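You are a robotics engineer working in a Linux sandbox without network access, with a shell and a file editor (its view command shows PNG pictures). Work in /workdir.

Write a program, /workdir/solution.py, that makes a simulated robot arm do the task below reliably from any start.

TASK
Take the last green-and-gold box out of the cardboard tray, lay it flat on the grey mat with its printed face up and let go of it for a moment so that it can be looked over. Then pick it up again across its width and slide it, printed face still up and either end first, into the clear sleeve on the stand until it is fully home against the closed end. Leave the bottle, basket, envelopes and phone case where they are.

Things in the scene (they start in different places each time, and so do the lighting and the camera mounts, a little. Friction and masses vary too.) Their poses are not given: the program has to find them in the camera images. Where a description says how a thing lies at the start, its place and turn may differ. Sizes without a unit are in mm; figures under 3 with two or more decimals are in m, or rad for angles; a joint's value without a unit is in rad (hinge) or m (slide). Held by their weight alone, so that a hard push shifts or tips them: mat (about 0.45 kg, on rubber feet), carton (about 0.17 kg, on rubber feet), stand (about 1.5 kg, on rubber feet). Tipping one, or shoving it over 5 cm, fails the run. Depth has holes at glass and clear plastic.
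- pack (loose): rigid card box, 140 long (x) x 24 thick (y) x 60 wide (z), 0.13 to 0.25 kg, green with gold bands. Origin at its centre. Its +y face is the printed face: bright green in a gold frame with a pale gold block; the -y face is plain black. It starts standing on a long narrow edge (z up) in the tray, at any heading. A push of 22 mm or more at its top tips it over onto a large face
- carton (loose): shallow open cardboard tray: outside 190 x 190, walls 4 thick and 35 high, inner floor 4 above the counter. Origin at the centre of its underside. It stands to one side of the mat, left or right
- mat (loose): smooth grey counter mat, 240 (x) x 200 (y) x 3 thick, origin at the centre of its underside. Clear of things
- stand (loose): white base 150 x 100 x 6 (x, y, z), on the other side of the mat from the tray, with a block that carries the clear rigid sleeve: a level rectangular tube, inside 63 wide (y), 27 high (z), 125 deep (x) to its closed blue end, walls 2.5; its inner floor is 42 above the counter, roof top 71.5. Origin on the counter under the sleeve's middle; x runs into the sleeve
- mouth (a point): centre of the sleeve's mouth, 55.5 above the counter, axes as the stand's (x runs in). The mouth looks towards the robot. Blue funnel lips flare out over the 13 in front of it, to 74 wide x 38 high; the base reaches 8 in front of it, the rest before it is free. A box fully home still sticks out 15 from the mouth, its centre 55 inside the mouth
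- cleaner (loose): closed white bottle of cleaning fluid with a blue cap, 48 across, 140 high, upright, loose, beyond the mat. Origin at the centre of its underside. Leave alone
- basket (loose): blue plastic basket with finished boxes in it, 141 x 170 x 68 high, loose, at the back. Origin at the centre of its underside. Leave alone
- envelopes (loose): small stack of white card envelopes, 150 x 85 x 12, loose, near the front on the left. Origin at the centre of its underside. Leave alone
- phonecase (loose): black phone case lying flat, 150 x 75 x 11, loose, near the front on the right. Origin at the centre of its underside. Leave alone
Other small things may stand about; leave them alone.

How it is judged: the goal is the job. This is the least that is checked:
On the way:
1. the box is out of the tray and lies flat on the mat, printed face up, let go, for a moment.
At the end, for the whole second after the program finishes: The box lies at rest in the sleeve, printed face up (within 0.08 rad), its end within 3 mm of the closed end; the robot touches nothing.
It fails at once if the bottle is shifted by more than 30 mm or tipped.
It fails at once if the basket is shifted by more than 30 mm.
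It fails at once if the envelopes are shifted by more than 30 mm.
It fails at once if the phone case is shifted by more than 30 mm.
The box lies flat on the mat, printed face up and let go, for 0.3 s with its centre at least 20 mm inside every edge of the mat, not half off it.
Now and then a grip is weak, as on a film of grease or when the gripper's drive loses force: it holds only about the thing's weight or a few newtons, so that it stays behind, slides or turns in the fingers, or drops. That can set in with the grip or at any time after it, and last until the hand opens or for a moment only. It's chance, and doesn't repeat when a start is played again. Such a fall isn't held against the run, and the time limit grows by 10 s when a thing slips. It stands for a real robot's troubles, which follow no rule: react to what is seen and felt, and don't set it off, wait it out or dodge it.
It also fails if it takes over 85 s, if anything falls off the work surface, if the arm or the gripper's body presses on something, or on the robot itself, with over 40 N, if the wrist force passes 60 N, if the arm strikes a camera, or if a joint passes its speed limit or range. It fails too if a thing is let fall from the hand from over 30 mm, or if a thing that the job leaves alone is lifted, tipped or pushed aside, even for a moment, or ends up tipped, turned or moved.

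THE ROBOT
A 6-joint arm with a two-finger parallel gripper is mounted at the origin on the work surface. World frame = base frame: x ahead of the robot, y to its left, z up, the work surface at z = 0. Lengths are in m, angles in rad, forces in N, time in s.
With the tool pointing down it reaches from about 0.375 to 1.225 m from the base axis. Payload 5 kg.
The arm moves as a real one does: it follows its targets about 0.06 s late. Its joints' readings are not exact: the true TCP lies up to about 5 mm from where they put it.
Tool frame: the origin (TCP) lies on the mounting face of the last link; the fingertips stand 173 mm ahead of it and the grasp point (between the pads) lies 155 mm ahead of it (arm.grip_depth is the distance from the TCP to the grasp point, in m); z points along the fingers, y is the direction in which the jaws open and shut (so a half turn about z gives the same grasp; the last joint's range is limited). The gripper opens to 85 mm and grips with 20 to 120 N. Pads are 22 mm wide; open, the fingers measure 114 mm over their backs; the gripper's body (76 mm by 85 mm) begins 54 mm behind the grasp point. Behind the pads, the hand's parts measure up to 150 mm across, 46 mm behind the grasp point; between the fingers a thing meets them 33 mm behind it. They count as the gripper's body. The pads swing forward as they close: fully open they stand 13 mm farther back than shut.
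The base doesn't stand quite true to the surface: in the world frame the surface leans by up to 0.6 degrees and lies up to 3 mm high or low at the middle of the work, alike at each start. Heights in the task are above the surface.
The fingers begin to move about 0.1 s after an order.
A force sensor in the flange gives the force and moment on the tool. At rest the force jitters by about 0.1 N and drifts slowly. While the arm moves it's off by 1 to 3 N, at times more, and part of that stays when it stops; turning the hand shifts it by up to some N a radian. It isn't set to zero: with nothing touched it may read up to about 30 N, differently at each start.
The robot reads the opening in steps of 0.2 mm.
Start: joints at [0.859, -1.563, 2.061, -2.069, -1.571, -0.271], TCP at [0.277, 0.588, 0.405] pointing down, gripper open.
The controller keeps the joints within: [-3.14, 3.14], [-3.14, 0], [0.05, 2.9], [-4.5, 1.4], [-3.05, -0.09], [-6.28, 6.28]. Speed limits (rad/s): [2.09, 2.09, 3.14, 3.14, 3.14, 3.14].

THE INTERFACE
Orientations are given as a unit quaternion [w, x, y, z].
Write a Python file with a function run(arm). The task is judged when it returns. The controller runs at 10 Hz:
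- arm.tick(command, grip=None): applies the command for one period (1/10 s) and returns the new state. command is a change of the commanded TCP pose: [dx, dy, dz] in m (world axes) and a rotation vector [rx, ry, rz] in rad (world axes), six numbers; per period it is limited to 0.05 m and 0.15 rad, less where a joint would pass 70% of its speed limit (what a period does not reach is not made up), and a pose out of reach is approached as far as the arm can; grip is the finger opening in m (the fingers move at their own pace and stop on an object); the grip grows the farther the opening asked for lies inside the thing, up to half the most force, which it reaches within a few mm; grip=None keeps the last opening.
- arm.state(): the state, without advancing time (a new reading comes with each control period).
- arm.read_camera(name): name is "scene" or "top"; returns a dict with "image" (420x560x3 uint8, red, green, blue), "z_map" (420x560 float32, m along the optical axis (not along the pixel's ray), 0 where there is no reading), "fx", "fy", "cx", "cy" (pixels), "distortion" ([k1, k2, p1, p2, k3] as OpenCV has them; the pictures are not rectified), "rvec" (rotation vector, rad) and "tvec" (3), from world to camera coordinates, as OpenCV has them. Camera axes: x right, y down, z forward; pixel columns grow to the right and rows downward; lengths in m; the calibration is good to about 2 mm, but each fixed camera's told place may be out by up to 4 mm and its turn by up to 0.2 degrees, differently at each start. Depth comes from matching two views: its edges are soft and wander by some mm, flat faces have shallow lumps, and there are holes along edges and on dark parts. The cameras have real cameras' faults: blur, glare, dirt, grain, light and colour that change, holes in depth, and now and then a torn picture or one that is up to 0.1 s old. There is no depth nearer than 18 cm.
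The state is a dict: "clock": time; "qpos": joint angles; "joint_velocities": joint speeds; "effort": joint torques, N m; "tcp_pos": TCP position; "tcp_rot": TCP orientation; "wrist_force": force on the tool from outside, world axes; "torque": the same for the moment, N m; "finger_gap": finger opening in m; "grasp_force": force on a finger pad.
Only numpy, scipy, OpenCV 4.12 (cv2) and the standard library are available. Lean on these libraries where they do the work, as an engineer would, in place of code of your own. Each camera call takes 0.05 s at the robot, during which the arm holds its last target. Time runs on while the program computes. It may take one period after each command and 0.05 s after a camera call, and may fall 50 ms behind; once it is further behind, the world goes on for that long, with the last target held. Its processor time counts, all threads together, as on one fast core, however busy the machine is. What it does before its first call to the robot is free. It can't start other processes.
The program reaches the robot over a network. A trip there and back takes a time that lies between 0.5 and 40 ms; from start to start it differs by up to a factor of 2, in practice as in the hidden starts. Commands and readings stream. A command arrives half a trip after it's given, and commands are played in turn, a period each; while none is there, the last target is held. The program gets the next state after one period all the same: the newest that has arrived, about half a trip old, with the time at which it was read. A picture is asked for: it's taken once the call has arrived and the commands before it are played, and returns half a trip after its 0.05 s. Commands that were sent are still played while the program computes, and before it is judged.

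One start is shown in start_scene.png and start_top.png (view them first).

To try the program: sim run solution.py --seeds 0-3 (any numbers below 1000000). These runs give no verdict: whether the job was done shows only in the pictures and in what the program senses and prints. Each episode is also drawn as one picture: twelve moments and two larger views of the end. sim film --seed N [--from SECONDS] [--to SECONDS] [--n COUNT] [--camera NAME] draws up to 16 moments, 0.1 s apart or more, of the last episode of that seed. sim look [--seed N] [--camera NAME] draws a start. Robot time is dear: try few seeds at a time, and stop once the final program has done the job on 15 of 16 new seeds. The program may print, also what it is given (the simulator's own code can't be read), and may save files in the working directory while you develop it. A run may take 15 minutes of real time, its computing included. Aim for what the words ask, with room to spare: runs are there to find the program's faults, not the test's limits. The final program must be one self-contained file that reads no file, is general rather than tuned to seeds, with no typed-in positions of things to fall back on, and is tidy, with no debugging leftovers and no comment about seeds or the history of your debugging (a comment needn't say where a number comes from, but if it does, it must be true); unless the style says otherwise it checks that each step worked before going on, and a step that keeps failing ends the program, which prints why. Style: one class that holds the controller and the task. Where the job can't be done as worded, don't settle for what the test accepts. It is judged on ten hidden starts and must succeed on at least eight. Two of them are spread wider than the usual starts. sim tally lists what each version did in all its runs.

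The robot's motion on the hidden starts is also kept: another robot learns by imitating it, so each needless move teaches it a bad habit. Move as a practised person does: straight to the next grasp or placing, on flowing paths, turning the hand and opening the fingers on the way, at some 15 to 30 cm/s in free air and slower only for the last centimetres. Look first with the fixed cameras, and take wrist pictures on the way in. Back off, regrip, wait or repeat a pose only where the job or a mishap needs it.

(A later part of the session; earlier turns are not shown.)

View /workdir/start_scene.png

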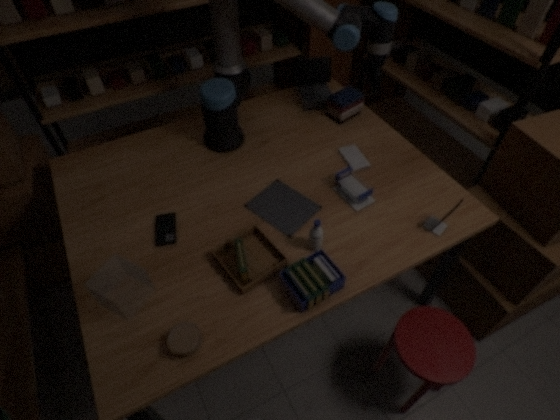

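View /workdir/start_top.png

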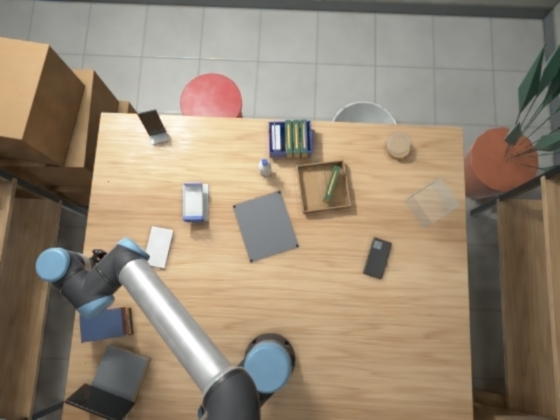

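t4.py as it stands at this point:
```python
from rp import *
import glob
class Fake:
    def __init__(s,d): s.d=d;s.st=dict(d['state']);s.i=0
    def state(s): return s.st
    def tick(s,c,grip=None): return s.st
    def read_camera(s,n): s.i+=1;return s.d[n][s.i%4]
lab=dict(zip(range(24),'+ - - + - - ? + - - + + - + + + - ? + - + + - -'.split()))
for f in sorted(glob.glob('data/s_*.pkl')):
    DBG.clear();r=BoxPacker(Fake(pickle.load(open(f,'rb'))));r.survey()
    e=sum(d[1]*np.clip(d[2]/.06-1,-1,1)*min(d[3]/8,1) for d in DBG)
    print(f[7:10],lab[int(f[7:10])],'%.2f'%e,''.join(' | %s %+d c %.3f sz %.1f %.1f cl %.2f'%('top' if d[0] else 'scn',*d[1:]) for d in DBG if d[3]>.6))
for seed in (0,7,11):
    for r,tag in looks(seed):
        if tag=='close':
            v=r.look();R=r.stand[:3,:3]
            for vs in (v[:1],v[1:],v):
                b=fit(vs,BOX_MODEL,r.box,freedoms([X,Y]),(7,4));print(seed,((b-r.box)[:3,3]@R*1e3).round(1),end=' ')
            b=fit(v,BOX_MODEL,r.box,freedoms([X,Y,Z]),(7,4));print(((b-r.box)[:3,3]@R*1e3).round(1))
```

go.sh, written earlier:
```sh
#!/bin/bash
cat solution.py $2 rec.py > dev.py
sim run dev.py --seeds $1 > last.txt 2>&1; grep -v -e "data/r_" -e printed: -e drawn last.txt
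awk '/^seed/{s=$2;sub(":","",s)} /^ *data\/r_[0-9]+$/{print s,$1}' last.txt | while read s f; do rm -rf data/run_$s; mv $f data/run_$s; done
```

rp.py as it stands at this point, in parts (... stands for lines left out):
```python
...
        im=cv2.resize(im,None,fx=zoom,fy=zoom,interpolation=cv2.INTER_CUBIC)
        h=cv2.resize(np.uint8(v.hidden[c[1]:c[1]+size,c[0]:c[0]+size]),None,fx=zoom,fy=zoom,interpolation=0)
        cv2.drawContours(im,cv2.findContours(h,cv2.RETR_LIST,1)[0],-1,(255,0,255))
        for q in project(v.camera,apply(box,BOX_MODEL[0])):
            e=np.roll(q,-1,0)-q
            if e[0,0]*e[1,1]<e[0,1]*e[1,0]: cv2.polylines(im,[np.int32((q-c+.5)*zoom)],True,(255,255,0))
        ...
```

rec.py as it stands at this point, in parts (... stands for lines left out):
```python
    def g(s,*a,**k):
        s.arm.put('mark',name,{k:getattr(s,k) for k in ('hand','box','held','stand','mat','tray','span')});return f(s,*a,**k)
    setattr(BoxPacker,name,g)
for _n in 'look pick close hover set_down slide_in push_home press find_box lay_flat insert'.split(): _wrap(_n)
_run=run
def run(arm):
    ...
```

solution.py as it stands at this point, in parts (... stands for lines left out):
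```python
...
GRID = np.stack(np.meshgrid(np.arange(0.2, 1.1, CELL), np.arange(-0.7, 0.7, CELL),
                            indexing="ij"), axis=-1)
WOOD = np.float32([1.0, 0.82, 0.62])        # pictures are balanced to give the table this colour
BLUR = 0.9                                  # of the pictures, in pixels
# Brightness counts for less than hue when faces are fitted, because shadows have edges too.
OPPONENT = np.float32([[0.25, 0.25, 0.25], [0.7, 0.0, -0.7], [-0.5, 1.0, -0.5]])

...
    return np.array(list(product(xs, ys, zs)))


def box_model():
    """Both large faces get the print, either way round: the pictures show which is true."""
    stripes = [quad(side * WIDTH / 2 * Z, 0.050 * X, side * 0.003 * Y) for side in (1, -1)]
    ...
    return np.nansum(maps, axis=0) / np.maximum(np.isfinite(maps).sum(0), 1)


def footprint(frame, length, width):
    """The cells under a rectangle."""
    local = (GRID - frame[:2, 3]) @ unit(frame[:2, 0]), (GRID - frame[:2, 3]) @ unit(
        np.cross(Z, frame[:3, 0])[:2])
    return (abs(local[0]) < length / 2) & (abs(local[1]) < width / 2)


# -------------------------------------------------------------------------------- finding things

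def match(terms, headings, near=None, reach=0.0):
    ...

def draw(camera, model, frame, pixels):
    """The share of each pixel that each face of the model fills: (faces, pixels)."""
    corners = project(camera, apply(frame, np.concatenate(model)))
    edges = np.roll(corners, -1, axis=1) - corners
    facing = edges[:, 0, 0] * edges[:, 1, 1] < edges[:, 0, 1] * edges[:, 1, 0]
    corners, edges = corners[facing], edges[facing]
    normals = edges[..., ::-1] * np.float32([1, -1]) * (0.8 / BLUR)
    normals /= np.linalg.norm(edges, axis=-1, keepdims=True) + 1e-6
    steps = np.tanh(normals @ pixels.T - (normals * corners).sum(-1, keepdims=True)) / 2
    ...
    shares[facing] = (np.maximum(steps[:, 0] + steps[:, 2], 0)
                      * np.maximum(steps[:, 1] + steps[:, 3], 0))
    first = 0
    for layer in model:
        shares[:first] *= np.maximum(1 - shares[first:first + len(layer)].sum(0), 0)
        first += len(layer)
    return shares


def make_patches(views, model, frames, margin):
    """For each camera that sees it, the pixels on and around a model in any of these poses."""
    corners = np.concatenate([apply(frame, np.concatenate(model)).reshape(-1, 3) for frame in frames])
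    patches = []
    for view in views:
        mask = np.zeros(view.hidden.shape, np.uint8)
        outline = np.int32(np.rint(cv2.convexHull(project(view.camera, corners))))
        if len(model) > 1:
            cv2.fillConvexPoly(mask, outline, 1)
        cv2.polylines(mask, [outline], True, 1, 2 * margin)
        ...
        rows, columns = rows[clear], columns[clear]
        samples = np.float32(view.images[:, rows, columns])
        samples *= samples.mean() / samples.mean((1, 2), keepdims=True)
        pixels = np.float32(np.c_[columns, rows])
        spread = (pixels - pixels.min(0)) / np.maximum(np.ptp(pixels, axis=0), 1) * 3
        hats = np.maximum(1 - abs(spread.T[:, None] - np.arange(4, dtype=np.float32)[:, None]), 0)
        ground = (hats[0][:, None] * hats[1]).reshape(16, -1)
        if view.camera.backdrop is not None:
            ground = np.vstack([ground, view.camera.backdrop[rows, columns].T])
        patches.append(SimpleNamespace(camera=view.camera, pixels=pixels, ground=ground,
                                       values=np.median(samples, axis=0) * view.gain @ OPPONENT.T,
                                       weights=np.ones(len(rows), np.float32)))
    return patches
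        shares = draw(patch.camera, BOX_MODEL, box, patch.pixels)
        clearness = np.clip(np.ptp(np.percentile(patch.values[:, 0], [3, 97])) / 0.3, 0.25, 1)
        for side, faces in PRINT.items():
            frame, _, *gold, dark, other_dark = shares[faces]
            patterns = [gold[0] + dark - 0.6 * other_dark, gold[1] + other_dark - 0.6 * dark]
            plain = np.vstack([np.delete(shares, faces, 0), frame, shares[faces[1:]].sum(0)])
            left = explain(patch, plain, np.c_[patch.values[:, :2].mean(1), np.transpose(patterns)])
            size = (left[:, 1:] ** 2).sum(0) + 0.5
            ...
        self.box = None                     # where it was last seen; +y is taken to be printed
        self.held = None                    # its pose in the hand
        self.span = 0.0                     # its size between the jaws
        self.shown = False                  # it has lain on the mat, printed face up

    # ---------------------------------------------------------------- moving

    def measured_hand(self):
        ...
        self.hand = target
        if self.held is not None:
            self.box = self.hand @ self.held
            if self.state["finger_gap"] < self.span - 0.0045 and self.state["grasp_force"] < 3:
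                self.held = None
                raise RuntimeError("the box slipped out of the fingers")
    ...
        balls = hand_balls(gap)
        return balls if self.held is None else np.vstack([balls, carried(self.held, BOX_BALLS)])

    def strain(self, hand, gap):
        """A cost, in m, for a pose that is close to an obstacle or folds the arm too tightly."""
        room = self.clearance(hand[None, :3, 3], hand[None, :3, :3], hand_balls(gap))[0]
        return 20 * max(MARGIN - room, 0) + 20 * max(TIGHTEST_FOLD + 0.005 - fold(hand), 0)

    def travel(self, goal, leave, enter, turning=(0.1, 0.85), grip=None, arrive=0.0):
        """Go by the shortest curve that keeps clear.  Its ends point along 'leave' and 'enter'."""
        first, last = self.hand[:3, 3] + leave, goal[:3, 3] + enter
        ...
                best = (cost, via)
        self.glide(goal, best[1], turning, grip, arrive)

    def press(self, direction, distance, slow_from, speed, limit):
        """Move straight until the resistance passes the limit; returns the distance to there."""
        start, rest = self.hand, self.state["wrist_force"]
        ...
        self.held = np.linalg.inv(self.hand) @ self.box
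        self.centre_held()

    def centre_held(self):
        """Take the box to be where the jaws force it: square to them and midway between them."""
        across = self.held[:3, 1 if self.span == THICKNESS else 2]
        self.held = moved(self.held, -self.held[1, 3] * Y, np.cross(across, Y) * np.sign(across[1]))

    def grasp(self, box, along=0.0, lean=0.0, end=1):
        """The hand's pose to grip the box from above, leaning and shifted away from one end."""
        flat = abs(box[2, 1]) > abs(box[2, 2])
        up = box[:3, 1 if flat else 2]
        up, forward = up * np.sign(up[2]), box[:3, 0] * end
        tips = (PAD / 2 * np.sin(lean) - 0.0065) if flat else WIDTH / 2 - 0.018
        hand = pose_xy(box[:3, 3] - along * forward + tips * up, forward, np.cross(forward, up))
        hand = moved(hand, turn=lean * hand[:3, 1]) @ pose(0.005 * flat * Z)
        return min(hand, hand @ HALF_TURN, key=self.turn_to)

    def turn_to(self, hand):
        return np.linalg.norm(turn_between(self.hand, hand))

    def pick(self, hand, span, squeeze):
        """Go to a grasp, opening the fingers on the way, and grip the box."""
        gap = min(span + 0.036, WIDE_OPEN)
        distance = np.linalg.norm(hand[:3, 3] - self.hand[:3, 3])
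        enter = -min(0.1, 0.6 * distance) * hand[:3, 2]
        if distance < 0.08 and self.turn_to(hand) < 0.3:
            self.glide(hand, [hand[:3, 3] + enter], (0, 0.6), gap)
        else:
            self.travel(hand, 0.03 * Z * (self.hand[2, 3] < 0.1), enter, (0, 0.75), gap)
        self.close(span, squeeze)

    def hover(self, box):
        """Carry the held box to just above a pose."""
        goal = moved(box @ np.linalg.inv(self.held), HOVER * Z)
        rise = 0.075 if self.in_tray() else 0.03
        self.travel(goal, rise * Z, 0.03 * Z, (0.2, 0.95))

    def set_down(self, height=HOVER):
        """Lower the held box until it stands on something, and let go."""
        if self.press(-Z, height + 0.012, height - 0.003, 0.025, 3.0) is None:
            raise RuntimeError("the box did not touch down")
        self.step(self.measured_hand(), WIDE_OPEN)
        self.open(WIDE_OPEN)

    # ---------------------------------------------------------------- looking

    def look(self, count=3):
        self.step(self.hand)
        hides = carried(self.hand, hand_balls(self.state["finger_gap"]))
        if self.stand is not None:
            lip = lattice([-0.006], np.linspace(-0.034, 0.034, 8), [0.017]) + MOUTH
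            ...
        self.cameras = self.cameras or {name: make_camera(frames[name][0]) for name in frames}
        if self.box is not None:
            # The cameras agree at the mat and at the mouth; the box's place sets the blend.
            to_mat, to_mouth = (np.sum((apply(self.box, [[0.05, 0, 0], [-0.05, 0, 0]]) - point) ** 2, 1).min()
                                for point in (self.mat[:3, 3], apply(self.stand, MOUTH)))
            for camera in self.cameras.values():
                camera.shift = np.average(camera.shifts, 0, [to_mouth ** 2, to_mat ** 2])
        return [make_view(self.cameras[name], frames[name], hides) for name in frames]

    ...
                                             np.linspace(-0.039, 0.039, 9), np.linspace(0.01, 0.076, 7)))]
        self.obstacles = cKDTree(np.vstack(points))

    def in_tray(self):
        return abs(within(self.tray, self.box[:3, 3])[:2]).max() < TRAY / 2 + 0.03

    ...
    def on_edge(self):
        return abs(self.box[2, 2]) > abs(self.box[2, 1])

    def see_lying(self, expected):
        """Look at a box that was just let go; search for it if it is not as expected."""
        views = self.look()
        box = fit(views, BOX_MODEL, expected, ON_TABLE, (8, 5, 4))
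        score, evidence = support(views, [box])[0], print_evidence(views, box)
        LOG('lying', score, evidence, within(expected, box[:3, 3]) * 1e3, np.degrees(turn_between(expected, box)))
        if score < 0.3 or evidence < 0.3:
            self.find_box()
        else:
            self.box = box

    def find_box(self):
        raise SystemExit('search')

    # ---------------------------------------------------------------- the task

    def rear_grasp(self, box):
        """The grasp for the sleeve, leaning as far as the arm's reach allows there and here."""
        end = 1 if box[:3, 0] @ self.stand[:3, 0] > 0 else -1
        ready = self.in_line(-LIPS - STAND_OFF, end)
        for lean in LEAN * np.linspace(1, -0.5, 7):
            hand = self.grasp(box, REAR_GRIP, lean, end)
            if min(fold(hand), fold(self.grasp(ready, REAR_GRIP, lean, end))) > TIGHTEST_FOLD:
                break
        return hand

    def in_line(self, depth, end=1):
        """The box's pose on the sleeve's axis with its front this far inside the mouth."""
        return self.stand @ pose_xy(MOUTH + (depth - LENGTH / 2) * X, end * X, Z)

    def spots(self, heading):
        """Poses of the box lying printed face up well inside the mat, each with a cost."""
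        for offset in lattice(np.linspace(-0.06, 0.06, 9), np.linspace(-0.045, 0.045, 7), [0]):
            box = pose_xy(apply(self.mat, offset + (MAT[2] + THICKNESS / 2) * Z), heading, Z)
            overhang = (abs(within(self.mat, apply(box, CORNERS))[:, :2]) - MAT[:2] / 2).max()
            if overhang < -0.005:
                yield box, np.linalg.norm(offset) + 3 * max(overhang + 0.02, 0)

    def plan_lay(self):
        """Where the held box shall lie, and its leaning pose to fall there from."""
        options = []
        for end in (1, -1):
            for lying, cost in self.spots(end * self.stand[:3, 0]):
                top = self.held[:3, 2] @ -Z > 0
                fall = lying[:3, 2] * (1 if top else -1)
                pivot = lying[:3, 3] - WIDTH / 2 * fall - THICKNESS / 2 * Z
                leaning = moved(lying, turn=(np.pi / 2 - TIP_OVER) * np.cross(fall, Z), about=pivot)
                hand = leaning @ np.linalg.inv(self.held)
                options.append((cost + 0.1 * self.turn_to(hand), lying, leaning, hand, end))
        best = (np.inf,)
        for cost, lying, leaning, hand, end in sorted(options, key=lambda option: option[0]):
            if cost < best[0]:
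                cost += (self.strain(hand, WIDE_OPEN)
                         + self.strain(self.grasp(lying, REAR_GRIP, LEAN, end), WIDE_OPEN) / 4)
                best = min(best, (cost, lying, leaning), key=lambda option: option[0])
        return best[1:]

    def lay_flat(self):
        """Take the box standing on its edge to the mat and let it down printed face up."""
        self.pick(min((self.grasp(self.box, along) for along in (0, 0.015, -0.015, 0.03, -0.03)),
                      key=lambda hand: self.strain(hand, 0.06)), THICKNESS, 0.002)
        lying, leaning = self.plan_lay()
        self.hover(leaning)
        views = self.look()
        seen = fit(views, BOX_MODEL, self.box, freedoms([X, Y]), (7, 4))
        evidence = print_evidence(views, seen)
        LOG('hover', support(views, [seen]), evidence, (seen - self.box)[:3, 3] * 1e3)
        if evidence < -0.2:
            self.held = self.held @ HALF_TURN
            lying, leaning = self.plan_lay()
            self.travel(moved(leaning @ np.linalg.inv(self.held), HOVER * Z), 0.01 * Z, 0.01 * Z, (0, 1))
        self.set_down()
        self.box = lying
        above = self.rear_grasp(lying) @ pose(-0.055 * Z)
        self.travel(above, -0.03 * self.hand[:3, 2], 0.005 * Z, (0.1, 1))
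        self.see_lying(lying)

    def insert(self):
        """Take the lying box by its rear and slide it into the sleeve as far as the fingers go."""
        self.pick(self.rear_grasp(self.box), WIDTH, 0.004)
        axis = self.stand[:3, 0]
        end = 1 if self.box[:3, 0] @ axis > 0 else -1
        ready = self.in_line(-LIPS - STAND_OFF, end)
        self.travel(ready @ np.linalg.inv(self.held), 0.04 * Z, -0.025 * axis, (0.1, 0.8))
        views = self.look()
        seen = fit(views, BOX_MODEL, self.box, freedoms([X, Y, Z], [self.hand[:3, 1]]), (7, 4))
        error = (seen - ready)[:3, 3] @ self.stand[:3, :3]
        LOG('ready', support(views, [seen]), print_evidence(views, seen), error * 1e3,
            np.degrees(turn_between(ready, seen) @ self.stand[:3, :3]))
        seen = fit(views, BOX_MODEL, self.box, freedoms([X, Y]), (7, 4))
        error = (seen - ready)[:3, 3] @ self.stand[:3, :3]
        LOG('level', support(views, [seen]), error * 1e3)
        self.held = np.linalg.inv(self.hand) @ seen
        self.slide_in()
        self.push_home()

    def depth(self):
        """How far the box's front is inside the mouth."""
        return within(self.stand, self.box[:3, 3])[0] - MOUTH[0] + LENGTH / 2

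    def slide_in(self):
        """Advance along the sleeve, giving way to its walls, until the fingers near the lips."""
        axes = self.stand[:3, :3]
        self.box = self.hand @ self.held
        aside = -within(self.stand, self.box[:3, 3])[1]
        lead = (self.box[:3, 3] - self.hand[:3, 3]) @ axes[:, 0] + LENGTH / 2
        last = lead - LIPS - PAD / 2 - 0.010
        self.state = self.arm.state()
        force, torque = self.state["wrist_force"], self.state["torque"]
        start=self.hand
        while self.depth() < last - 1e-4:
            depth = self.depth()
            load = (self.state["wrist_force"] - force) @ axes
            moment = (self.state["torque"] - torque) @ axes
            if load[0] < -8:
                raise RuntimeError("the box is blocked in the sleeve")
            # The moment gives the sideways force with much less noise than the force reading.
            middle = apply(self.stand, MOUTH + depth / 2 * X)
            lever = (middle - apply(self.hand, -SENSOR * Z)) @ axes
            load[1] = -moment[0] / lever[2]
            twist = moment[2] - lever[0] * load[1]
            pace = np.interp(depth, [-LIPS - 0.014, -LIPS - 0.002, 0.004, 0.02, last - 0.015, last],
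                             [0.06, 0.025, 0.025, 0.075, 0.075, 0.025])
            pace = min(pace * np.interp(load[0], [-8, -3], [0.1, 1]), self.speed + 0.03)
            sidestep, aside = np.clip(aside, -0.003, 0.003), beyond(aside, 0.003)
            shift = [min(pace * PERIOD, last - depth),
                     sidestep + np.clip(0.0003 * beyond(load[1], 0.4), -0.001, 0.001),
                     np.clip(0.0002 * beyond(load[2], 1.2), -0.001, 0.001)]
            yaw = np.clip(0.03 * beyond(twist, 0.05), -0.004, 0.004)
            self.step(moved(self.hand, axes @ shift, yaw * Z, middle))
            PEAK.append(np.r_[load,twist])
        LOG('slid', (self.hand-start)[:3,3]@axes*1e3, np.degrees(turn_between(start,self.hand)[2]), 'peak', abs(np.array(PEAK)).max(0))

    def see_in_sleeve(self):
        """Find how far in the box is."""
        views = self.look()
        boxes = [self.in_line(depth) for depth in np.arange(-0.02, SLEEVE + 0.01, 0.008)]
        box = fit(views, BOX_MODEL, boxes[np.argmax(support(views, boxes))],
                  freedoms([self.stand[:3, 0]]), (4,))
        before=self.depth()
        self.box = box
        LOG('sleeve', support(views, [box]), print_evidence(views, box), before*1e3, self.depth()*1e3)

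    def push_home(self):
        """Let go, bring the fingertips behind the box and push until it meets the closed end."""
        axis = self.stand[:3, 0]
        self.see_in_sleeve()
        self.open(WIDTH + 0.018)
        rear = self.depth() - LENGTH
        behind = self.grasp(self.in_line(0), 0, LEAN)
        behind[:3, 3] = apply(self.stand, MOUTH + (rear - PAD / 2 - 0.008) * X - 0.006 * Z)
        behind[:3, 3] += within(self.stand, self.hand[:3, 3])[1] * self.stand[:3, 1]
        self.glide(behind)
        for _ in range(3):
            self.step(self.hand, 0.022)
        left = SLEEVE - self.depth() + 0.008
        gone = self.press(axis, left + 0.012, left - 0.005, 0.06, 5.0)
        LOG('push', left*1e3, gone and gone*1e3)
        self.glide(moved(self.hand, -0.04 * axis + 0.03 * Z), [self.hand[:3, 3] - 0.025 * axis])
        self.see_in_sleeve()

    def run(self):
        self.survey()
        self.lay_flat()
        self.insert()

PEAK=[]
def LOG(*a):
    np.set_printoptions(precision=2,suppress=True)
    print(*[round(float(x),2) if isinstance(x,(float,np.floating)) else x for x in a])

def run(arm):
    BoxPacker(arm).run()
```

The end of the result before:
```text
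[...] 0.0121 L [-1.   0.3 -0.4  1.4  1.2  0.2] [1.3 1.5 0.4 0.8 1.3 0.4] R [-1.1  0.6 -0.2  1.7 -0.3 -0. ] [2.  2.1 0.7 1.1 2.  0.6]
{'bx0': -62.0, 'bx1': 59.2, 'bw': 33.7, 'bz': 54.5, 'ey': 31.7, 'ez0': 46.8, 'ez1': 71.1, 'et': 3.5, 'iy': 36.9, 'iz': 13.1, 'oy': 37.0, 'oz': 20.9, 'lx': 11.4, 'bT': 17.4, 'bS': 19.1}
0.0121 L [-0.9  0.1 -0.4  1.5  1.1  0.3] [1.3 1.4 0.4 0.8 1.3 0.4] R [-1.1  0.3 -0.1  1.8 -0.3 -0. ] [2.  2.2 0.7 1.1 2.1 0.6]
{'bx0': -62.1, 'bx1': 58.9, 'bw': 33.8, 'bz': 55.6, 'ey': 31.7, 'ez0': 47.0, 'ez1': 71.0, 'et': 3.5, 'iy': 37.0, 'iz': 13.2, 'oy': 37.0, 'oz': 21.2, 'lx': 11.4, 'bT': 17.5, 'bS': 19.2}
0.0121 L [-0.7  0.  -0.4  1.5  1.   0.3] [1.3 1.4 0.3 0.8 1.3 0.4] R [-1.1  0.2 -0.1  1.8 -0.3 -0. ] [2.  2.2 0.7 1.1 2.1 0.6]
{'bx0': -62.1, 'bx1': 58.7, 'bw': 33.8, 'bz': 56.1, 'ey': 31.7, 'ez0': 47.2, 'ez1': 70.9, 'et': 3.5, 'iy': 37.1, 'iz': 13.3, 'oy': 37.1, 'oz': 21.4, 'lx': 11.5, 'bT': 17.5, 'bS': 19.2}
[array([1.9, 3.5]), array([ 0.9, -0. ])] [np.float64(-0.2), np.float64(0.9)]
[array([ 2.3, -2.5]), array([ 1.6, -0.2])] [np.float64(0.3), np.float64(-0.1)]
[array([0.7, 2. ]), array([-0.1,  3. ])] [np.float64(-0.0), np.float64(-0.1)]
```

```bash
cd /workdir; python3 - <<'E'
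s=open('solution.py').read()
def rep(a,b,n=1):
    global s
    assert s.count(a)==n,(a,s.count(a))
    s=s.replace(a,b)
def between(a,b,new):
    global s
    i=s.index(a);j=s.index(b,i);s=s[:i]+new+s[j:]
rep('BLUR = 0.9                                  # of the pictures, in pixels\n','')
between('def box_model','CORNERS =','''def make_model(layers, blur=1.2, by_hue=False):
    """Layers of faces, each hiding those before it, and the pictures' blur in pixels."""
    return SimpleNamespace(faces=np.concatenate(layers), sizes=[len(layer) for layer in layers],
                           blur=blur, by_hue=by_hue)


def box_model():
    """Both large faces get the print, either way round: the pictures show which is true."""
    def printed(length, width, centres):
        return [quad(side * THICKNESS / 2 * Y + centre * X, length / 2 * X, -side * width / 2 * Z)
                for side in (1, -1) for centre in centres]

    stripes = [quad(side * WIDTH / 2 * Z, 0.05 * X, side * 0.004 * Y) for side in (1, -1)]
    return make_model([cuboid(BOX), stripes + printed(0.127, 0.047, [0]), printed(0.118, 0.041, [0]),
                       printed(0.051, 0.028, [0.026, -0.026]), printed(0.032, 0.015, [0.033, -0.033])])


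def stand_model():
    """Its white parts are full of shadows, so it is fitted by hue, which is more blurred."""
    def rim(x, y, z):
        return MOUTH + np.array([[x, -y, -z], [x, y, -z], [x, y, z], [x, -y, z]])

    inner, outer = rim(0, 0.035, 0.0145), rim(-0.012, 0.0372, 0.0205)
    lips = [np.array([inner[i], outer[i], outer[i - 1], inner[i - 1]]) for i in range(4)]
    base = [quad(np.array([0.0045, 0, 0.006]), 0.075 * X, 0.05 * Y)]
    block = cuboid([0.121, 0.067, 0.046], [-0.001, 0, 0.029])
    end = cuboid([0.0035, 0.064, 0.025], [0.064, 0, 0.0585])
    return make_model([base, block, end, lips, [lip[::-1] for lip in lips]], 1.75, by_hue=True)


BOX_MODEL = box_model()
# Its faces on the +y and the -y side: rim, frame, panel, two gold blocks, two dark blocks.
PRINT = {1: [2, 8, 10, 12, 13, 16, 17], -1: [3, 9, 11, 14, 15, 18, 19]}
STAND_MODEL = stand_model()
MAT_MODEL = make_model([[quad(MAT[2] * Z, MAT[0] / 2 * X, MAT[1] / 2 * Y)]])
''')
rep('apply(frame, np.concatenate(model)))','apply(frame, model.faces))')
rep('(0.8 / BLUR)','(0.8 / model.blur)')
between('    for layer in model:','    return shares','''    for size in model.sizes:
        shares[:first] *= np.maximum(1 - shares[first:first + size].sum(0), 0)
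        first += size
''')
rep('apply(frame, np.concatenate(model)).reshape','apply(frame, model.faces).reshape')
rep('if len(model) > 1:','if len(model.faces) > 1:')
rep('''        pixels = np.float32(np.c_[columns, rows])
''','''        values = np.median(samples, axis=0) * view.gain @ OPPONENT.T
        if model.by_hue:
            values = values[:, 1:] / (values[:, :1] + 0.15)
        pixels = np.float32(np.c_[columns, rows])
''')
rep('''ground=ground,
                                       values=np.median(samples, axis=0) * view.gain @ OPPONENT.T,
                                       weights''','''ground=ground,
                                       values=values, weights''')
rep("frame, _, *gold, dark, other_dark = shares[faces]","rim, _, _, *gold, dark, other_dark = shares[faces]")
rep("faces, 0), frame, shares","faces, 0), rim, shares")
between('def footprint','# ------','''def footprint(frame, length, width):
    """The cells under a rectangle on the table."""
    along = unit(frame[:2, 0])
    offsets = GRID - frame[:2, 3]
    return (abs(offsets @ along) < length / 2) & (abs(offsets @ [-along[1], along[0]]) < width / 2)


''')
rep('''        self.shown = False  ''','''        self.picked_at = None               # the hand's pose when it took the box
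        self.shown = False  ''')
rep('''        self.shown = False                  # it has lain on the mat, printed face up
''','''        self.shown = False                  # it has lain on the mat, printed face up
        self.home = False
''')
rep('self.state["finger_gap"] < self.span - 0.0045 and self.state["grasp_force"] < 3','self.state["finger_gap"] < self.span - 0.0014 and self.state["grasp_force"] < 2')
between('    def press(','    def centre_held','''    def press(self, direction, distance, slow_from, speeds, limit):
        """Move straight, slower towards the end, and stop if the resistance passes the limit.

        Returns the distance at which that happened, or None.
        """
        start, rest = self.hand, self.arm.state()["wrist_force"]
        gone = 0.0
        while gone < distance:
            pace = np.clip(5 * (slow_from - gone), speeds[1], speeds[0])
            gone += PERIOD * min(pace, self.speed + 0.04)
            self.step(moved(start, gone * direction))
            if (rest - self.state["wrist_force"]) @ direction > limit:
                gone = (self.measured_hand()[:3, 3] - start[:3, 3]) @ direction
                self.step(moved(start, (gone - 0.0006) * direction))
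                return gone
        return None

    # ---------------------------------------------------------------- gripping

    def set_gap(self, gap):
        """Let go of what is held; returns when the fingers are one period short of the gap."""
        self.held = None
        for _ in range(10):
            self.step(self.hand, gap)
            if abs(self.state["finger_gap"] - gap) < 0.016:
                return
        raise RuntimeError("the fingers are blocked")

    def close(self, span, squeeze):
        """Grip the box.  The pads swing forward under load, so the hand draws back as it grows."""
        self.set_gap(span)
        for bite in np.arange(0.001, squeeze + 1e-6, 0.001):
            self.step(moved(self.hand, -0.0004 * self.hand[:3, 2]), span - bite)
        self.step(self.hand)
        if abs(self.state["finger_gap"] - span) > 0.004 or self.state["grasp_force"] < 1:
            raise RuntimeError("the fingers did not close on the box")
        self.span, self.picked_at = span, self.hand
        self.held = np.linalg.inv(self.hand) @ self.box
        self.centre_held()

''')
between('    def grasp(','    def turn_to','''    def grasp(self, box, along=0.0, lean=0.0, end=1):
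        """The hand's pose to grip the box from above, shifted and leaning away from one end."""
        flat = abs(box[2, 1]) > abs(box[2, 2])
        up = box[:3, 1 if flat else 2]
        up, forward = up * np.sign(up[2]), box[:3, 0] * end
        # Around a lying box the pads end 5 mm above its underside and 5 mm short of their reach.
        tips = 0.005 - THICKNESS / 2 + PAD / 2 * abs(np.sin(lean)) if flat else WIDTH / 2 - 0.018
        hand = pose_xy(box[:3, 3] - along * forward + tips * up, forward, np.cross(forward, up))
        hand = moved(hand, turn=lean * hand[:3, 1]) @ pose(0.005 * flat * Z)
        return min(hand, hand @ HALF_TURN, key=self.turn_to)

''')
between('    def pick(','    # ---------------------------------------------------------------- looking','''    def pick(self, hand, span, squeeze):
        """Go to a grasp, opening the fingers on the way, and grip the box."""
        gap = min(span + 0.036, WIDE_OPEN)
        tight = self.room(hand, gap) < 0.004
        if tight:
            gap = span + 0.016
        goal = hand @ pose(-0.036 * tight * Z)
        distance = np.linalg.norm(goal[:3, 3] - self.hand[:3, 3])
        enter = -min(0.1, 0.6 * distance) * hand[:3, 2]
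        if distance < 0.08 and self.turn_to(hand) < 0.3:
            self.glide(goal, [goal[:3, 3] + enter], (0, 0.6), gap)
        else:
            self.travel(goal, 0.03 * Z * (self.hand[2, 3] < 0.1), enter, (0, 0.75), gap)
        if tight and (self.press(hand[:3, 2], 0.036, 0, (0.012, 0.012), 4) or 1) < 0.026:
            raise RuntimeError("the fingers do not get down beside the box")
        self.close(span, squeeze)

    def hover(self, box):
        """Carry the held box to just above a pose."""
        goal = moved(box @ np.linalg.inv(self.held), HOVER * Z)
        rise = 0.075 if self.in_tray() else 0.03
        self.travel(goal, rise * Z, 0.03 * Z, (0.2, 0.95))

    def set_down(self, sure=True):
        """Lower the hovering box to the mat and let go; slowly all the way if it may hang low."""
        self.press(-Z, HOVER + 0.001, HOVER - 0.002 if sure else 0, (0.03, 0.01), 3)
        self.set_gap(WIDE_OPEN)

''')
between('    def strain(','    def travel','''    def room(self, hand, gap):
        return self.clearance(hand[None, :3, 3], hand[None, :3, :3], hand_balls(gap))[0]

    def strain(self, hand, gap):
        """A cost, in m, for a pose that is close to an obstacle or folds the arm too tightly."""
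        return 20 * (max(MARGIN - self.room(hand, gap), 0)
                     + max(TIGHTEST_FOLD + 0.005 - fold(hand), 0))

''')
between("            to_mat, to_mouth =","            for camera in self.cameras","""            ends = apply(self.box, [0.05 * X, -0.05 * X])
            to_mat, to_mouth = (np.linalg.norm(ends - point, axis=1).min() + 0.001
                                for point in (self.mat[:3, 3], apply(self.stand, MOUTH)))
""")
rep("[to_mouth ** 2, to_mat ** 2]","[to_mouth ** 4, to_mat ** 4]")
between('    def in_tray','PEAK=[]','''    def see_lying(self, expected):
        """Look at a box that was just laid down; search for it if it is not as expected."""
        self.box = expected
        views = self.look()
        box = fit(views, BOX_MODEL, expected, ON_TABLE, (8, 5, 4))
        LOG('lying', support(views, [box]), print_evidence(views, box), within(expected, box[:3, 3]) * 1e3, np.degrees(turn_between(expected, box)))
        if print_evidence(views, box) < 0.6 or support(views, [box])[0] < 0.2:
            self.find_box()
            return
        # Where the hand left it is free of the cameras' errors, so a small difference is split.
        miss = (expected - box)[:3, 3]
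        self.box = moved(box, miss / 2 * (np.linalg.norm(miss) < 0.015))

    def see_in_sleeve(self):
        """Find how far the box is in the sleeve; returns whether it is there at all."""
        views = self.look()
        boxes = [self.in_line(depth) for depth in np.arange(-0.03, SLEEVE + 0.01, 0.008)]
        box = fit(views, BOX_MODEL, boxes[np.argmax(support(views, boxes))],
                  freedoms([self.stand[:3, 0]]), (4,))
        LOG('sleeve', support(views, [box]), print_evidence(views, box), self.depth(self.box)*1e3, self.depth(box)*1e3)
        if support(views, [box])[0] < 0.1:
            return False
        if abs(self.depth(box) - self.depth(self.box)) > 0.007:
            self.box = box
        return True

    def find_box(self):
        """Take the hand out of the cameras' way and search about the box's last known place."""
        near = self.box[:3, 3]
        outward = unit(near * [1, 1, 0])
        base = pose_xy(max(np.hypot(*near[:2]) - 0.1, 0.45) * outward + 0.17 * Z,
                       outward, np.cross(outward, Z))
        asides = [moved(base, turn=turn * Z, about=np.zeros(3)) @ flip
                  for turn in (0.55, -0.55) for flip in (pose(), HALF_TURN)]
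        aside = min(asides, key=lambda hand: np.linalg.norm((hand - self.hand)[:3, 3])
                    + 0.05 * self.turn_to(hand) - 0.15 * np.sign(np.cross(near, hand[:3, 3])[2]))
        self.travel(aside, 0.07 * Z - 0.03 * self.hand[:3, 2], np.zeros(3), (0.3, 1))
        views = self.look(4)

        rise = merged([height_map(view) - bare for view, bare in zip(views, self.bare)])
        change = np.mean([on_map(view.camera, ~view.hidden * np.linalg.norm(
            colours(view) - WOOD - view.camera.backdrop, axis=-1), 0.025) for view in views], 0)
        change = np.clip(change / 0.5, 0, 0.5)
        guesses = []
        for height, breadth, roll in ((THICKNESS, WIDTH, np.pi / 2), (WIDTH, THICKNESS, 0)):
            _, place = match([(np.clip(rise / height, -0.3, 1) + change, island(LENGTH, breadth, 0.02))],
                             np.radians(np.arange(0, 180, 7.5)), near, 0.25)
            level = place @ pose((self.floor(place[:3, 3]) + height / 2) * Z, roll * X)
            guesses.append((fit(views, BOX_MODEL, level, ON_TABLE), 0.04))
            # It may also lean on the tray's wall or on another thing, by an end or by a side.
            for tilt in (0.22 * place[:3, 1], 0.55 * place[:3, 0]):
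                for side in (1, -1):
                    tilted = moved(level, turn=side * tilt)
                    tilted[2, 3] += (apply(level, CORNERS)[:, 2].min()
                                     - apply(tilted, CORNERS)[:, 2].min())
                    guesses.append((fit(views, BOX_MODEL, tilted, freedoms([X, Y, Z], [X, Y, Z])), 0))
        if np.linalg.norm(near - apply(self.stand, MOUTH)) < 0.12:
            boxes = [self.in_line(depth) for depth in np.arange(0.02, SLEEVE + 0.01, 0.008)]
            guesses.append((boxes[np.argmax(support(views, boxes))], 0.04))
        boxes, bonuses = zip(*guesses)
        scores = support(views, boxes)
        LOG('search', scores)
        if scores.max() < 0.08:
            raise RuntimeError("the box is not to be found")
        self.box = boxes[np.argmax(scores + bonuses)]
        if print_evidence(views, self.box) < 0:
            self.box = self.box @ HALF_TURN
        LOG('found', self.box[:3, 3] * 1e3, self.box[2, :3], print_evidence(views, self.box))

    # ---------------------------------------------------------------- where the box is

    def in_tray(self):
        return abs(within(self.tray, self.box[:3, 3])[:2]).max() < TRAY / 2 + 0.03

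    def on_mat(self):
        """It lies level, well inside the mat's edges."""
        return (abs(self.box[2, 1]) > 0.997
                and (abs(within(self.mat, self.box[:3, 3])[:2]) < MAT[:2] / 2 - 0.035).all())

    def floor(self, point):
        """The height of the level surface under a point."""
        if abs(within(self.tray, point)[:2]).max() < TRAY / 2:
            return TRAY_FLOOR
        return MAT[2] * (abs(within(self.mat, point)[:2]) < MAT[:2] / 2).all()

    def depth(self, box):
        """How far the box's front is inside the mouth."""
        return within(self.stand, box[:3, 3])[0] - MOUTH[0] + LENGTH / 2

    def in_line(self, depth, end=1):
        """The box's pose on the sleeve's axis with its front this far inside the mouth."""
        return self.stand @ pose_xy(MOUTH + (depth - LENGTH / 2) * X, end * X, Z)

    def at_sleeve(self):
        """It is on the sleeve's axis, and past the edge of the lips."""
        offset = within(self.stand, self.box[:3, 3]) - MOUTH
        return abs(offset[1:]).max() < 0.016 and -LIPS - 0.005 < self.depth(self.box) < SLEEVE + 0.02

    def front_end(self, box):
        return 1 if box[:3, 0] @ self.stand[:3, 0] > 0 else -1

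    # ---------------------------------------------------------------- planning

    def rear_grasp(self, box):
        """The grasp for the sleeve, leaning as far as the arm's reach allows there and here."""
        options = []
        for end in (1, -1):
            ready = self.in_line(-LIPS - STAND_OFF, end)
            for lean in LEAN * np.linspace(1, -0.5, 7):
                hand = self.grasp(box, REAR_GRIP, lean, end)
                if min(fold(hand), fold(self.grasp(ready, REAR_GRIP, lean, end))) > TIGHTEST_FOLD:
                    break
            options.append((0.1 * np.linalg.norm(turn_between(box, ready))
                            + self.strain(hand, WIDE_OPEN) / 10, hand))
        return min(options, key=lambda option: option[0])[1]

    def free_grasp(self):
        """A grasp from above, as near the box's middle as things around it allow."""
        return min((self.grasp(self.box, along) for along in (0, 0.015, -0.015, 0.035, -0.035)),
                   key=lambda hand: self.strain(hand, 0.07))

    def best_spot(self, headings, hands, face=1):
        """Where on the mat to lay the box: near its middle, with room for the poses hands(box)."""
        options = []
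        for heading, offset in product(headings, lattice(np.linspace(-0.06, 0.06, 9),
                                                         np.linspace(-0.045, 0.045, 7), [0])):
            box = pose_xy(apply(self.mat, offset + (MAT[2] + THICKNESS / 2) * Z), heading, face * Z)
            overhang = (abs(within(self.mat, apply(box, CORNERS))[:, :2]) - MAT[:2] / 2).max()
            if overhang < -0.005:
                options.append((np.linalg.norm(offset) + 3 * max(overhang + 0.02, 0), box))
        best = (np.inf, None)
        for cost, box in sorted(options, key=lambda option: option[0]):
            if cost < best[0]:
                poses = hands(box)
                cost += (0.1 * self.turn_to(poses[0]) + self.strain(poses[0], WIDE_OPEN)
                         + sum(self.strain(hand, WIDE_OPEN) for hand in poses[1:]) / 3)
                best = min(best, (cost, box), key=lambda option: option[0])
        return best[1]

    def leaning(self, lying):
        """The pose from which the box, held by its top edge, falls to lie like this."""
        fall = lying[:3, 2] * np.sign(-self.held[2, 2])
        pivot = lying[:3, 3] - WIDTH / 2 * fall - THICKNESS / 2 * Z
        return moved(lying, turn=(np.pi / 2 - TIP_OVER) * np.cross(fall, Z), about=pivot)

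    def plan_lay(self):
        """Where the held box shall lie: in line with the sleeve, ready to be taken again."""
        return self.best_spot([self.stand[:3, 0], -self.stand[:3, 0]], lambda box: [
            self.leaning(box) @ np.linalg.inv(self.held),
            self.grasp(box, REAR_GRIP, LEAN, self.front_end(box))])

    # ---------------------------------------------------------------- the task

    def lay_flat(self):
        """Take the box standing on its edge to the mat and let it down printed face up."""
        self.pick(self.free_grasp(), THICKNESS, 0.002)
        lying = self.plan_lay()
        self.hover(self.leaning(lying))
        views = self.look()
        seen = fit(views, BOX_MODEL, self.box, freedoms([X, Y]), (7, 4))
        slid = fit(views, BOX_MODEL, seen, freedoms([X, Y, Z], [self.hand[:3, 1]]), (5,))
        sag = apply(seen, CORNERS)[:, 2].min() - apply(slid, CORNERS)[:, 2].min()
        LOG('hover', support(views, [seen]), print_evidence(views, seen), (seen - self.box)[:3, 3] * 1e3, sag*1e3)
        if print_evidence(views, seen) < -0.2:
            self.held = self.held @ HALF_TURN
            lying = self.plan_lay()
            goal = moved(self.leaning(lying) @ np.linalg.inv(self.held), HOVER * Z)
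            self.travel(goal, 0.01 * Z, 0.01 * Z, (0, 1))
        self.set_down(sure=sag < 0.005)
        self.rise_over(lying)

    def rise_over(self, lying):
        """Draw back from the box just laid down to above its next grasp, and look it over."""
        above = self.rear_grasp(lying) @ pose(-0.055 * Z)
        self.travel(above, -0.03 * self.hand[:3, 2], 0.005 * Z, (0.1, 1))
        self.see_lying(lying)

    def move_to_mat(self):
        """Bring a box that fell on a large face to the mat, the same face up."""
        self.pick(self.free_grasp(), WIDTH, 0.003)
        face = np.sign(self.box[2, 1])
        heading = self.stand[:3, 0] if face > 0 else self.mat[:3, 1]
        lying = self.best_spot([heading, -heading], lambda box: [
            box @ np.linalg.inv(self.held),
            self.grasp(box, REAR_GRIP, LEAN, self.front_end(box))], face)
        self.hover(lying)
        self.set_down(sure=False)
        if face > 0:
            self.rise_over(lying)
        else:
            self.box = lying

    def turn_over(self):
        """Turn the box end over end: stand it up, change to its other face and lay it down."""
        lean, along = np.pi / 4, LENGTH / 2 - 0.026
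        end = min((1, -1), key=lambda end: self.strain(self.grasp(self.box, along, lean, end), WIDE_OPEN))
        self.pick(self.grasp(self.box, along, lean, end), WIDTH, 0.003)
        first = self.held
        second = HALF_TURN @ np.linalg.inv(pose(turn=np.pi * X) @ np.linalg.inv(first))

        def upright(lying):
            return pose_xy(lying[:3, 3] + (LENGTH - THICKNESS) / 2 * Z, -end * Z, end * lying[:3, 0])

        headings = [side * self.mat[:3, axis] for side in (1, -1) for axis in (0, 1)]
        lying = self.best_spot(headings, lambda box: [upright(box) @ np.linalg.inv(first),
                                                      upright(box) @ np.linalg.inv(second)]
                               + [box @ np.linalg.inv(second)] * 3)
        self.swing(upright(lying))
        self.set_down(sure=False)
        self.box = self.hand @ first
        self.glide(self.box @ np.linalg.inv(second), [self.hand[:3, 3] + 0.005 * Z])
        self.close(WIDTH, 0.003)
        self.swing(lying)
        self.set_down(sure=False)
        self.rise_over(lying)

    def swing(self, box):
        """Lift the held box by its end and turn it, well off the mat, to hover over a pose."""
        goal = moved(box @ np.linalg.inv(self.held), HOVER * Z)
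        top = (LENGTH + 0.02) * Z
        self.glide(goal, [self.hand[:3, 3] * [1, 1, 0] + top, goal[:3, 3] * [1, 1, 0] + top],
                   (0.05, 0.9))

    def insert(self):
        """Take the lying box by its rear and slide it into the sleeve as far as the fingers go."""
        self.pick(self.rear_grasp(self.box), WIDTH, 0.004)
        end = np.sign((self.box - self.hand)[:3, 3] @ self.box[:3, 0])
        ready = self.in_line(-LIPS - STAND_OFF, end)
        self.travel(ready @ np.linalg.inv(self.held), (0.075 if self.in_tray() else 0.04) * Z,
                    -0.025 * self.stand[:3, 0], (0.1, 0.8))
        self.check_level()
        self.slide_in()
        if not self.see_in_sleeve():
            raise RuntimeError("the box is not in the sleeve")
        self.held = np.linalg.inv(self.hand) @ self.box
        if self.depth(self.box) < 0.035:
            raise RuntimeError("the box slid back in the fingers")

    def check_level(self):
        """Before the mouth, see how the box sits in the hand."""
        views = self.look()
        across, pads = self.stand[:3, 1], apply(self.hand, -0.012 * Z)
        level = fit(views, BOX_MODEL, self.box, freedoms([X, Y]), (7, 4))
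        guesses = [moved(level, turn=droop * across, about=pads) for droop in np.arange(0, 0.65, 0.08)]
        free = fit(views, BOX_MODEL, guesses[np.argmax(support(views, guesses))],
                   freedoms([X, Y, Z], [across]), (6,))
        front = LENGTH / 2 * self.front_end(level) * X
        sag = (apply(level, front) - apply(free, front))[2]
        scores = support(views, [level, free])
        LOG('ready', scores, print_evidence(views, level), (level - self.box)[:3, 3] @ self.stand[:3, :3] * 1e3, 'sag', sag*1e3, np.degrees(turn_between(level, free) @ across))
        turned = abs(sag) > 0.007 and scores[1] > scores[0] + 0.05
        self.box = free if turned else level
        self.held = np.linalg.inv(self.hand) @ self.box
        if turned or print_evidence(views, level) < 0:
            raise RuntimeError("the box has turned in the fingers")

    def slide_in(self):
        """Advance along the sleeve, giving way to its walls, until the fingers near the lips."""
        axes = self.stand[:3, :3]
        aside = -within(self.stand, self.box[:3, 3])[1]
        last = (self.box - self.hand)[:3, 3] @ axes[:, 0] + LENGTH / 2 - LIPS - PAD / 2 - 0.010
        rest = self.state = self.arm.state()
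        snags = 0
        start=self.hand
        while (depth := self.depth(self.box)) < last - 1e-4:
            load = (self.state["wrist_force"] - rest["wrist_force"]) @ axes
            moment = (self.state["torque"] - rest["torque"]) @ axes
            # The moment gives the sideways force with much less noise than the force reading.
            middle = apply(self.stand, MOUTH + depth / 2 * X)
            lever = (middle - apply(self.hand, -SENSOR * Z)) @ axes
            load[1] = -moment[0] / lever[2]
            twist = moment[2] - lever[0] * load[1]
            PEAK.append(np.r_[load,twist])
            if load[0] < -9:
                snags += 1
                LOG('snag',depth,load,twist)
                if snags > 2:
                    raise RuntimeError("the box is blocked in the sleeve")
                # A corner has caught: draw back, and step away from the side that it is on.
                self.glide(moved(self.hand, axes @ [-0.012, -0.004 * np.sign(twist), 0]))
                continue
            pace = np.interp(depth, [-LIPS - 0.014, -LIPS - 0.002, 0.004, 0.02, last - 0.015, last],
                             [0.06, 0.025, 0.025, 0.075, 0.075, 0.025])
            pace = min(pace * np.interp(load[0], [-8, -3], [0.1, 1]), self.speed + 0.03)
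            sidestep, aside = np.clip(aside, -0.003, 0.003), beyond(aside, 0.003)
            shift = [min(pace * PERIOD, last - depth),
                     sidestep + np.clip(0.0003 * beyond(load[1], 0.4), -0.001, 0.001),
                     np.clip(0.0002 * beyond(load[2], 1.2), -0.001, 0.001)]
            yaw = np.clip(0.03 * beyond(twist, 0.05), -0.004, 0.004)
            self.step(moved(self.hand, axes @ shift, yaw * Z, middle))
        LOG('slid', within(self.stand,self.box[:3,3])[1]*1e3, (self.hand-start)[2,3]*1e3, np.degrees(turn_between(start,self.hand)[2]), 'peak', abs(np.array(PEAK)).max(0))

    def push_home(self):
        """Let go, bring the fingertips behind the box and push until it meets the closed end."""
        axis, depth, run_up = self.stand[:3, 0], self.depth(self.box), 0.012
        behind = self.grasp(self.in_line(0), 0, LEAN)
        behind[:3, 3] = apply(self.stand, MOUTH + (depth - LENGTH - PAD / 2 - run_up) * X - 0.006 * Z)
        if self.held is not None:
            behind[:3, 3] += within(self.stand, self.hand[:3, 3])[1] * self.stand[:3, 1]
            self.set_gap(WIDTH + 0.018)
            self.glide(behind)
            self.set_gap(0.036)
        else:
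            self.travel(behind, 0.01 * Z, 0.04 * Z - 0.04 * axis, grip=0.036)
        left = SLEEVE - depth + run_up
        gone = self.press(axis, left + 0.014, left - 0.004, (0.07, 0.015), 5)
        LOG('push', left*1e3, gone and gone*1e3)
        self.glide(moved(self.hand, 0.03 * Z - 0.04 * axis), [self.hand[:3, 3] - 0.025 * axis])
        self.box = self.in_line(SLEEVE)
        if not self.see_in_sleeve():
            raise RuntimeError("the box is not in the sleeve")
        self.home = gone is not None and self.depth(self.box) > SLEEVE - 0.001

    def recover(self):
        """After a mishap, put back a box that is still held, and find it again."""
        if self.held is not None:
            if self.at_sleeve():
                way = self.depth(self.box) + LIPS + STAND_OFF
                self.glide(moved(self.hand, -way * self.stand[:3, 0]))
            hangs = (self.picked_at[2, 3] - self.floor(self.picked_at[:3, 3])
                     + apply(self.picked_at @ self.held, CORNERS)[:, 2].min() - self.picked_at[2, 3])
            lift = HOVER + max(-hangs, 0)
            self.travel(moved(self.picked_at, lift * Z), 0.02 * Z, 0.02 * Z)
            # In a light grip the box swivels flat as it meets the surface.
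            self.step(self.hand, self.span - 0.0002)
            self.press(-Z, lift, lift, (0.025, 0.01), 8)
        self.set_gap(WIDE_OPEN)
        self.find_box()

    def next_step(self):
        """What the box's last known pose calls for."""
        if self.box is None or self.obstacles is None:
            return self.survey
        face_up = self.box[2, 1] > 0
        self.shown = self.shown or (face_up and self.on_mat())
        if self.shown and self.at_sleeve():
            return self.push_home
        if abs(self.box[2, 2]) > abs(self.box[2, 1]):
            return self.lay_flat
        if self.shown and self.box[2, 1] > 0.999 and not self.in_tray():
            return self.insert
        return self.turn_over if self.on_mat() and not face_up else self.move_to_mat

    def run(self):
        tries = Counter()
        step, trouble = self.survey, "it did not have the result it should"
        while not self.home:
            tries[step] += 1
            if tries[step] > (2 * TRIES if step == self.recover else TRIES):
                print(f"Giving up: {step.__name__} keeps failing; last, {trouble}.")
                return
            try:
                step()
                step = self.next_step()
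            except RuntimeError as error:
                trouble = error
                print(f"{self.state['clock']:.1f} s, {step.__name__}: {trouble}.")
                step = self.survey if self.obstacles is None else self.recover
        print("The box is home in the sleeve.")


''')
open('solution.py','w').write(s)
E
sed -i 's/BOX_MODEL\[0\]/BOX_MODEL.faces[:6]/' rp.py; sed -i 's/lay_flat insert/lay_flat insert recover turn_over move_to_mat check_level see_in_sleeve see_lying/' rec.py
sed -i 's/d\[2\]\/.06/d[2]\/.05/' t4.py; python3 t4.py | cut -c1-110 && ./go.sh 1,2,3,4,5,6
```

```text
000 + 0.55  | scn -1 c 0.019 sz 16.7 16.7 cl 1.00 | top +1 c 0.020 sz 1.0 1.0 cl 0.79
001 - -0.98  | scn -1 c 0.111 sz 4.5 4.5 cl 1.00 | top +1 c 0.025 sz 6.6 6.6 cl 0.88
002 - -0.76  | scn -1 c 0.212 sz 5.8 5.8 cl 1.00 | top +1 c 0.030 sz 0.6 0.6 cl 0.77
003 + 0.76  | scn -1 c 0.022 sz 38.9 38.8 cl 1.00 | top +1 c 0.103 sz 1.7 1.7 cl 0.96
004 - -0.97  | scn -1 c 0.096 sz 7.9 7.9 cl 1.00
005 - -1.06  | scn -1 c 0.144 sz 33.9 33.5 cl 1.00
006 ? 0.00 
007 + 0.78  | scn -1 c 0.014 sz 31.0 31.0 cl 1.00 | top +1 c 0.055 sz 4.5 4.5 cl 1.00
008 - -1.49  | scn -1 c 0.126 sz 39.5 39.5 cl 1.00 | top +1 c 0.020 sz 6.6 6.6 cl 1.00
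009 - -1.07  | scn -1 c 0.148 sz 31.9 31.6 cl 1.00
010 + 1.37  | scn -1 c 0.008 sz 9.4 9.3 cl 1.00 | top +1 c 0.273 sz 4.2 4.2 cl 0.70
011 + 1.47  | scn -1 c 0.004 sz 32.3 32.3 cl 1.00 | top +1 c 0.125 sz 4.4 4.4 cl 0.25
012 - -1.06  | scn -1 c 0.212 sz 33.6 33.3 cl 0.94
013 + 1.11  | scn -1 c 0.003 sz 16.9 16.9 cl 1.00 | top +1 c 0.063 sz 5.6 5.5 cl 1.00
014 + 0.73  | scn -1 c 0.006 sz 29.3 29.2 cl 1.00 | top +1 c 0.032 sz 3.3 3.3 cl 0.88
015 + 0.81  | scn -1 c 0.005 sz 29.0 28.7 cl 1.00 | top -1 c 0.042 sz 1.5 1.5 cl 1.00
016 - -1.07  | scn -1 c 0.137 sz 30.0 30.0 cl 1.00 | top +1 c 0.035 sz 1.9 1.9 cl 0.81
017 ? 0.08  | scn -1 c 0.051 sz 2.9 2.9 cl 1.00 | top +1 c 0.059 sz 3.7 3.7 cl 0.81
018 + 1.62  | scn -1 c 0.018 sz 13.6 13.5 cl 1.00 | top +1 c 0.159 sz 7.8 7.8 cl 0.64
019 - -0.75  | scn +1 c 0.015 sz 0.8 0.8 cl 0.99 | top +1 c 0.010 sz 8.6 8.5 cl 0.82
020 + 1.53  | scn -1 c 0.016 sz 7.5 7.5 cl 1.00 | top +1 c 0.255 sz 7.1 7.1 cl 0.89
021 + 0.13  | scn -1 c 0.050 sz 4.0 4.0 cl 1.00 | top +1 c 0.131 sz 1.1 1.1 cl 1.00
022 - -1.81  | scn -1 c 0.197 sz 15.6 15.6 cl 1.00 | top +1 c 0.010 sz 9.8 9.8 cl 1.00
023 - -1.20  | scn -1 c 0.218 sz 18.4 18.2 cl 1.00 | top +1 c 0.021 sz 2.8 2.8 cl 1.00
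0 [-0.5  0.9  0. ] 0 [ 0.8 -0.4  0. ] 0 [0.5 0.  0. ] [ 0.6 -0.6  1.9]
7 [-3.8  1.7  0. ] 7 [-3.2  0.4  0. ] 7 [-3.3  0.8  0. ] [-3.3  1.   1.8]
11 [ 3.4 -3.3  0. ] 11 [ 3.7 -5.3  0. ] 11 [ 3.8 -4.8  0. ] [ 3.8 -5.2  1.3]
seed 1: ran (29.27 s, 1.62 s of it while the program computed)
  peaks (forces smoothed over 0.04 s; joint_speed as a share of its limit): {'wrist_N': 12.02, 'joint_speed': 0.51}
    hover [0.52] 1.0 [-5.   -1.97  0.  ] -0.69
    lying [0.44] 1.0 [-4.96  0.   -2.9 ] [ 0.   0.  -2.1]
    12.0 s, g: the box slipped out of the fingers.
    search [ 0.7   0.72  0.72  0.72  0.65 -0.03  0.07  0.03  0.03  0.04]
    found [ 526.22 -109.76   15.  ] [0. 1. 0.] 1.0
    ready [0.74 0.74] 1.0 [0.09 0.5  0.  ] sag -2.89 -1.66
    slid 0.0 0.22 0.0 peak [1.04 0.13 1.84 0.04]
    sleeve [0.38] 0.39 75.33 73.16
    push 61.67 69.84
    sleeve [0.55] 1.0 125.0 127.98
    The box is home in the sleeve.
seed 2: ran (22.42 s, 0.56 s of it while the program computed)
  peaks (forces smoothed over 0.04 s; joint_speed as a share of its limit): {'wrist_N': 13.0, 'joint_speed': 0.44}
    hover [0.67] 1.0 [-0.04  0.23  0.  ] -1.17
    lying [0.8] 1.0 [ 0.99  0.   -1.9 ] [ 0.    0.   -1.13]
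    ready [0.66 0.67] 1.0 [ 3.99 -0.26  0.  ] sag 0.54 -0.78
    slid 1.78 0.16 -0.04 peak [2.07 2.79 1.99 0.08]
    sleeve [0.45] -0.2 79.22 76.04
    push 57.78 55.12
    sleeve [0.75] 1.0 125.0 123.47
    The box is home in the sleeve.
seed 3: ran (22.45 s, 0.62 s of it while the program computed)
  peaks (forces smoothed over 0.04 s; joint_speed as a share of its limit): {'wrist_N': 15.98, 'joint_speed': 0.46}
    hover [0.63] 1.0 [ 5.35 -3.7   0.  ] -5.33
    lying [0.82] 1.0 [ 7.77  0.   -1.42] [ 0.    0.   -0.58]
    ready [0.71 0.72] 1.0 [ 3.41 -0.88  0.  ] sag -0.99 -1.98
    slid -0.17 -0.15 -0.62 peak [4.27 2.39 1.73 0.38]
    sleeve [0.32] 1.0 78.64 76.43
    push 58.36 60.06
    sleeve [0.68] 1.0 125.0 124.74
    The box is home in the sleeve.
seed 4: ran (23.72 s, 0.7 s of it while the program computed)
  peaks (forces smoothed over 0.04 s; joint_speed as a share of its limit): {'wrist_N': 11.66, 'joint_speed': 0.43}
    hover [0.5] 1.0 [ 0.07 -0.14  0.  ] -1.4
    lying [0.74] 1.0 [-0.07  0.   -3.77] [0.   0.   0.66]
    ready [0.7 0.7] 1.0 [ 3.15 -0.91  0.  ] sag -1.5 -0.84
    slid 0.8 0.0 -0.03 peak [1.75 2.31 1.1  0.07]
    sleeve [0.41] 1.0 78.39 78.55
    push 58.61 63.21
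    sleeve [0.68] 1.0 125.0 123.58
    The box is home in the sleeve.
seed 5: ran (22.45 s, 0.92 s of it while the program computed)
  peaks (forces smoothed over 0.04 s; joint_speed as a share of its limit): {'wrist_N': 16.56, 'joint_speed': 0.45}
    hover [0.4] 1.0 [ 2.5  -5.76  0.  ] 2.61
    lying [0.86] 1.0 [0.25 0.   1.47] [0.  0.  0.1]
    ready [0.81 0.82] 1.0 [-1.16 -2.02  0.  ] sag 0.72 2.62
    slid 0.31 0.06 -0.23 peak [1.44 2.61 1.39 0.15]
    sleeve [0.81] 1.0 74.08 73.66
    push 62.92 67.83
    sleeve [0.69] 1.0 125.0 123.41
    The box is home in the sleeve.
seed 6: ran (22.9 s, 0.64 s of it while the program computed)
  peaks (forces smoothed over 0.04 s; joint_speed as a share of its limit): {'wrist_N': 15.22, 'joint_speed': 0.44}
    hover [0.55] 1.0 [-1.55 -4.71  0.  ] -2.55
    lying [0.8] 1.0 [ 2.13  0.   -3.4 ] [ 0.    0.   -0.34]
    ready [0.76 0.77] 1.0 [ 1.98 -3.23  0.  ] sag 0.61 -0.47
    slid 1.2 0.0 -0.07 peak [1.13 1.52 1.09 0.07]
    sleeve [0.56] 1.0 77.21 75.55
    push 59.79 59.65
    sleeve [0.7] 1.0 125.0 121.54
    The box is home in the sleeve.
6 run
```

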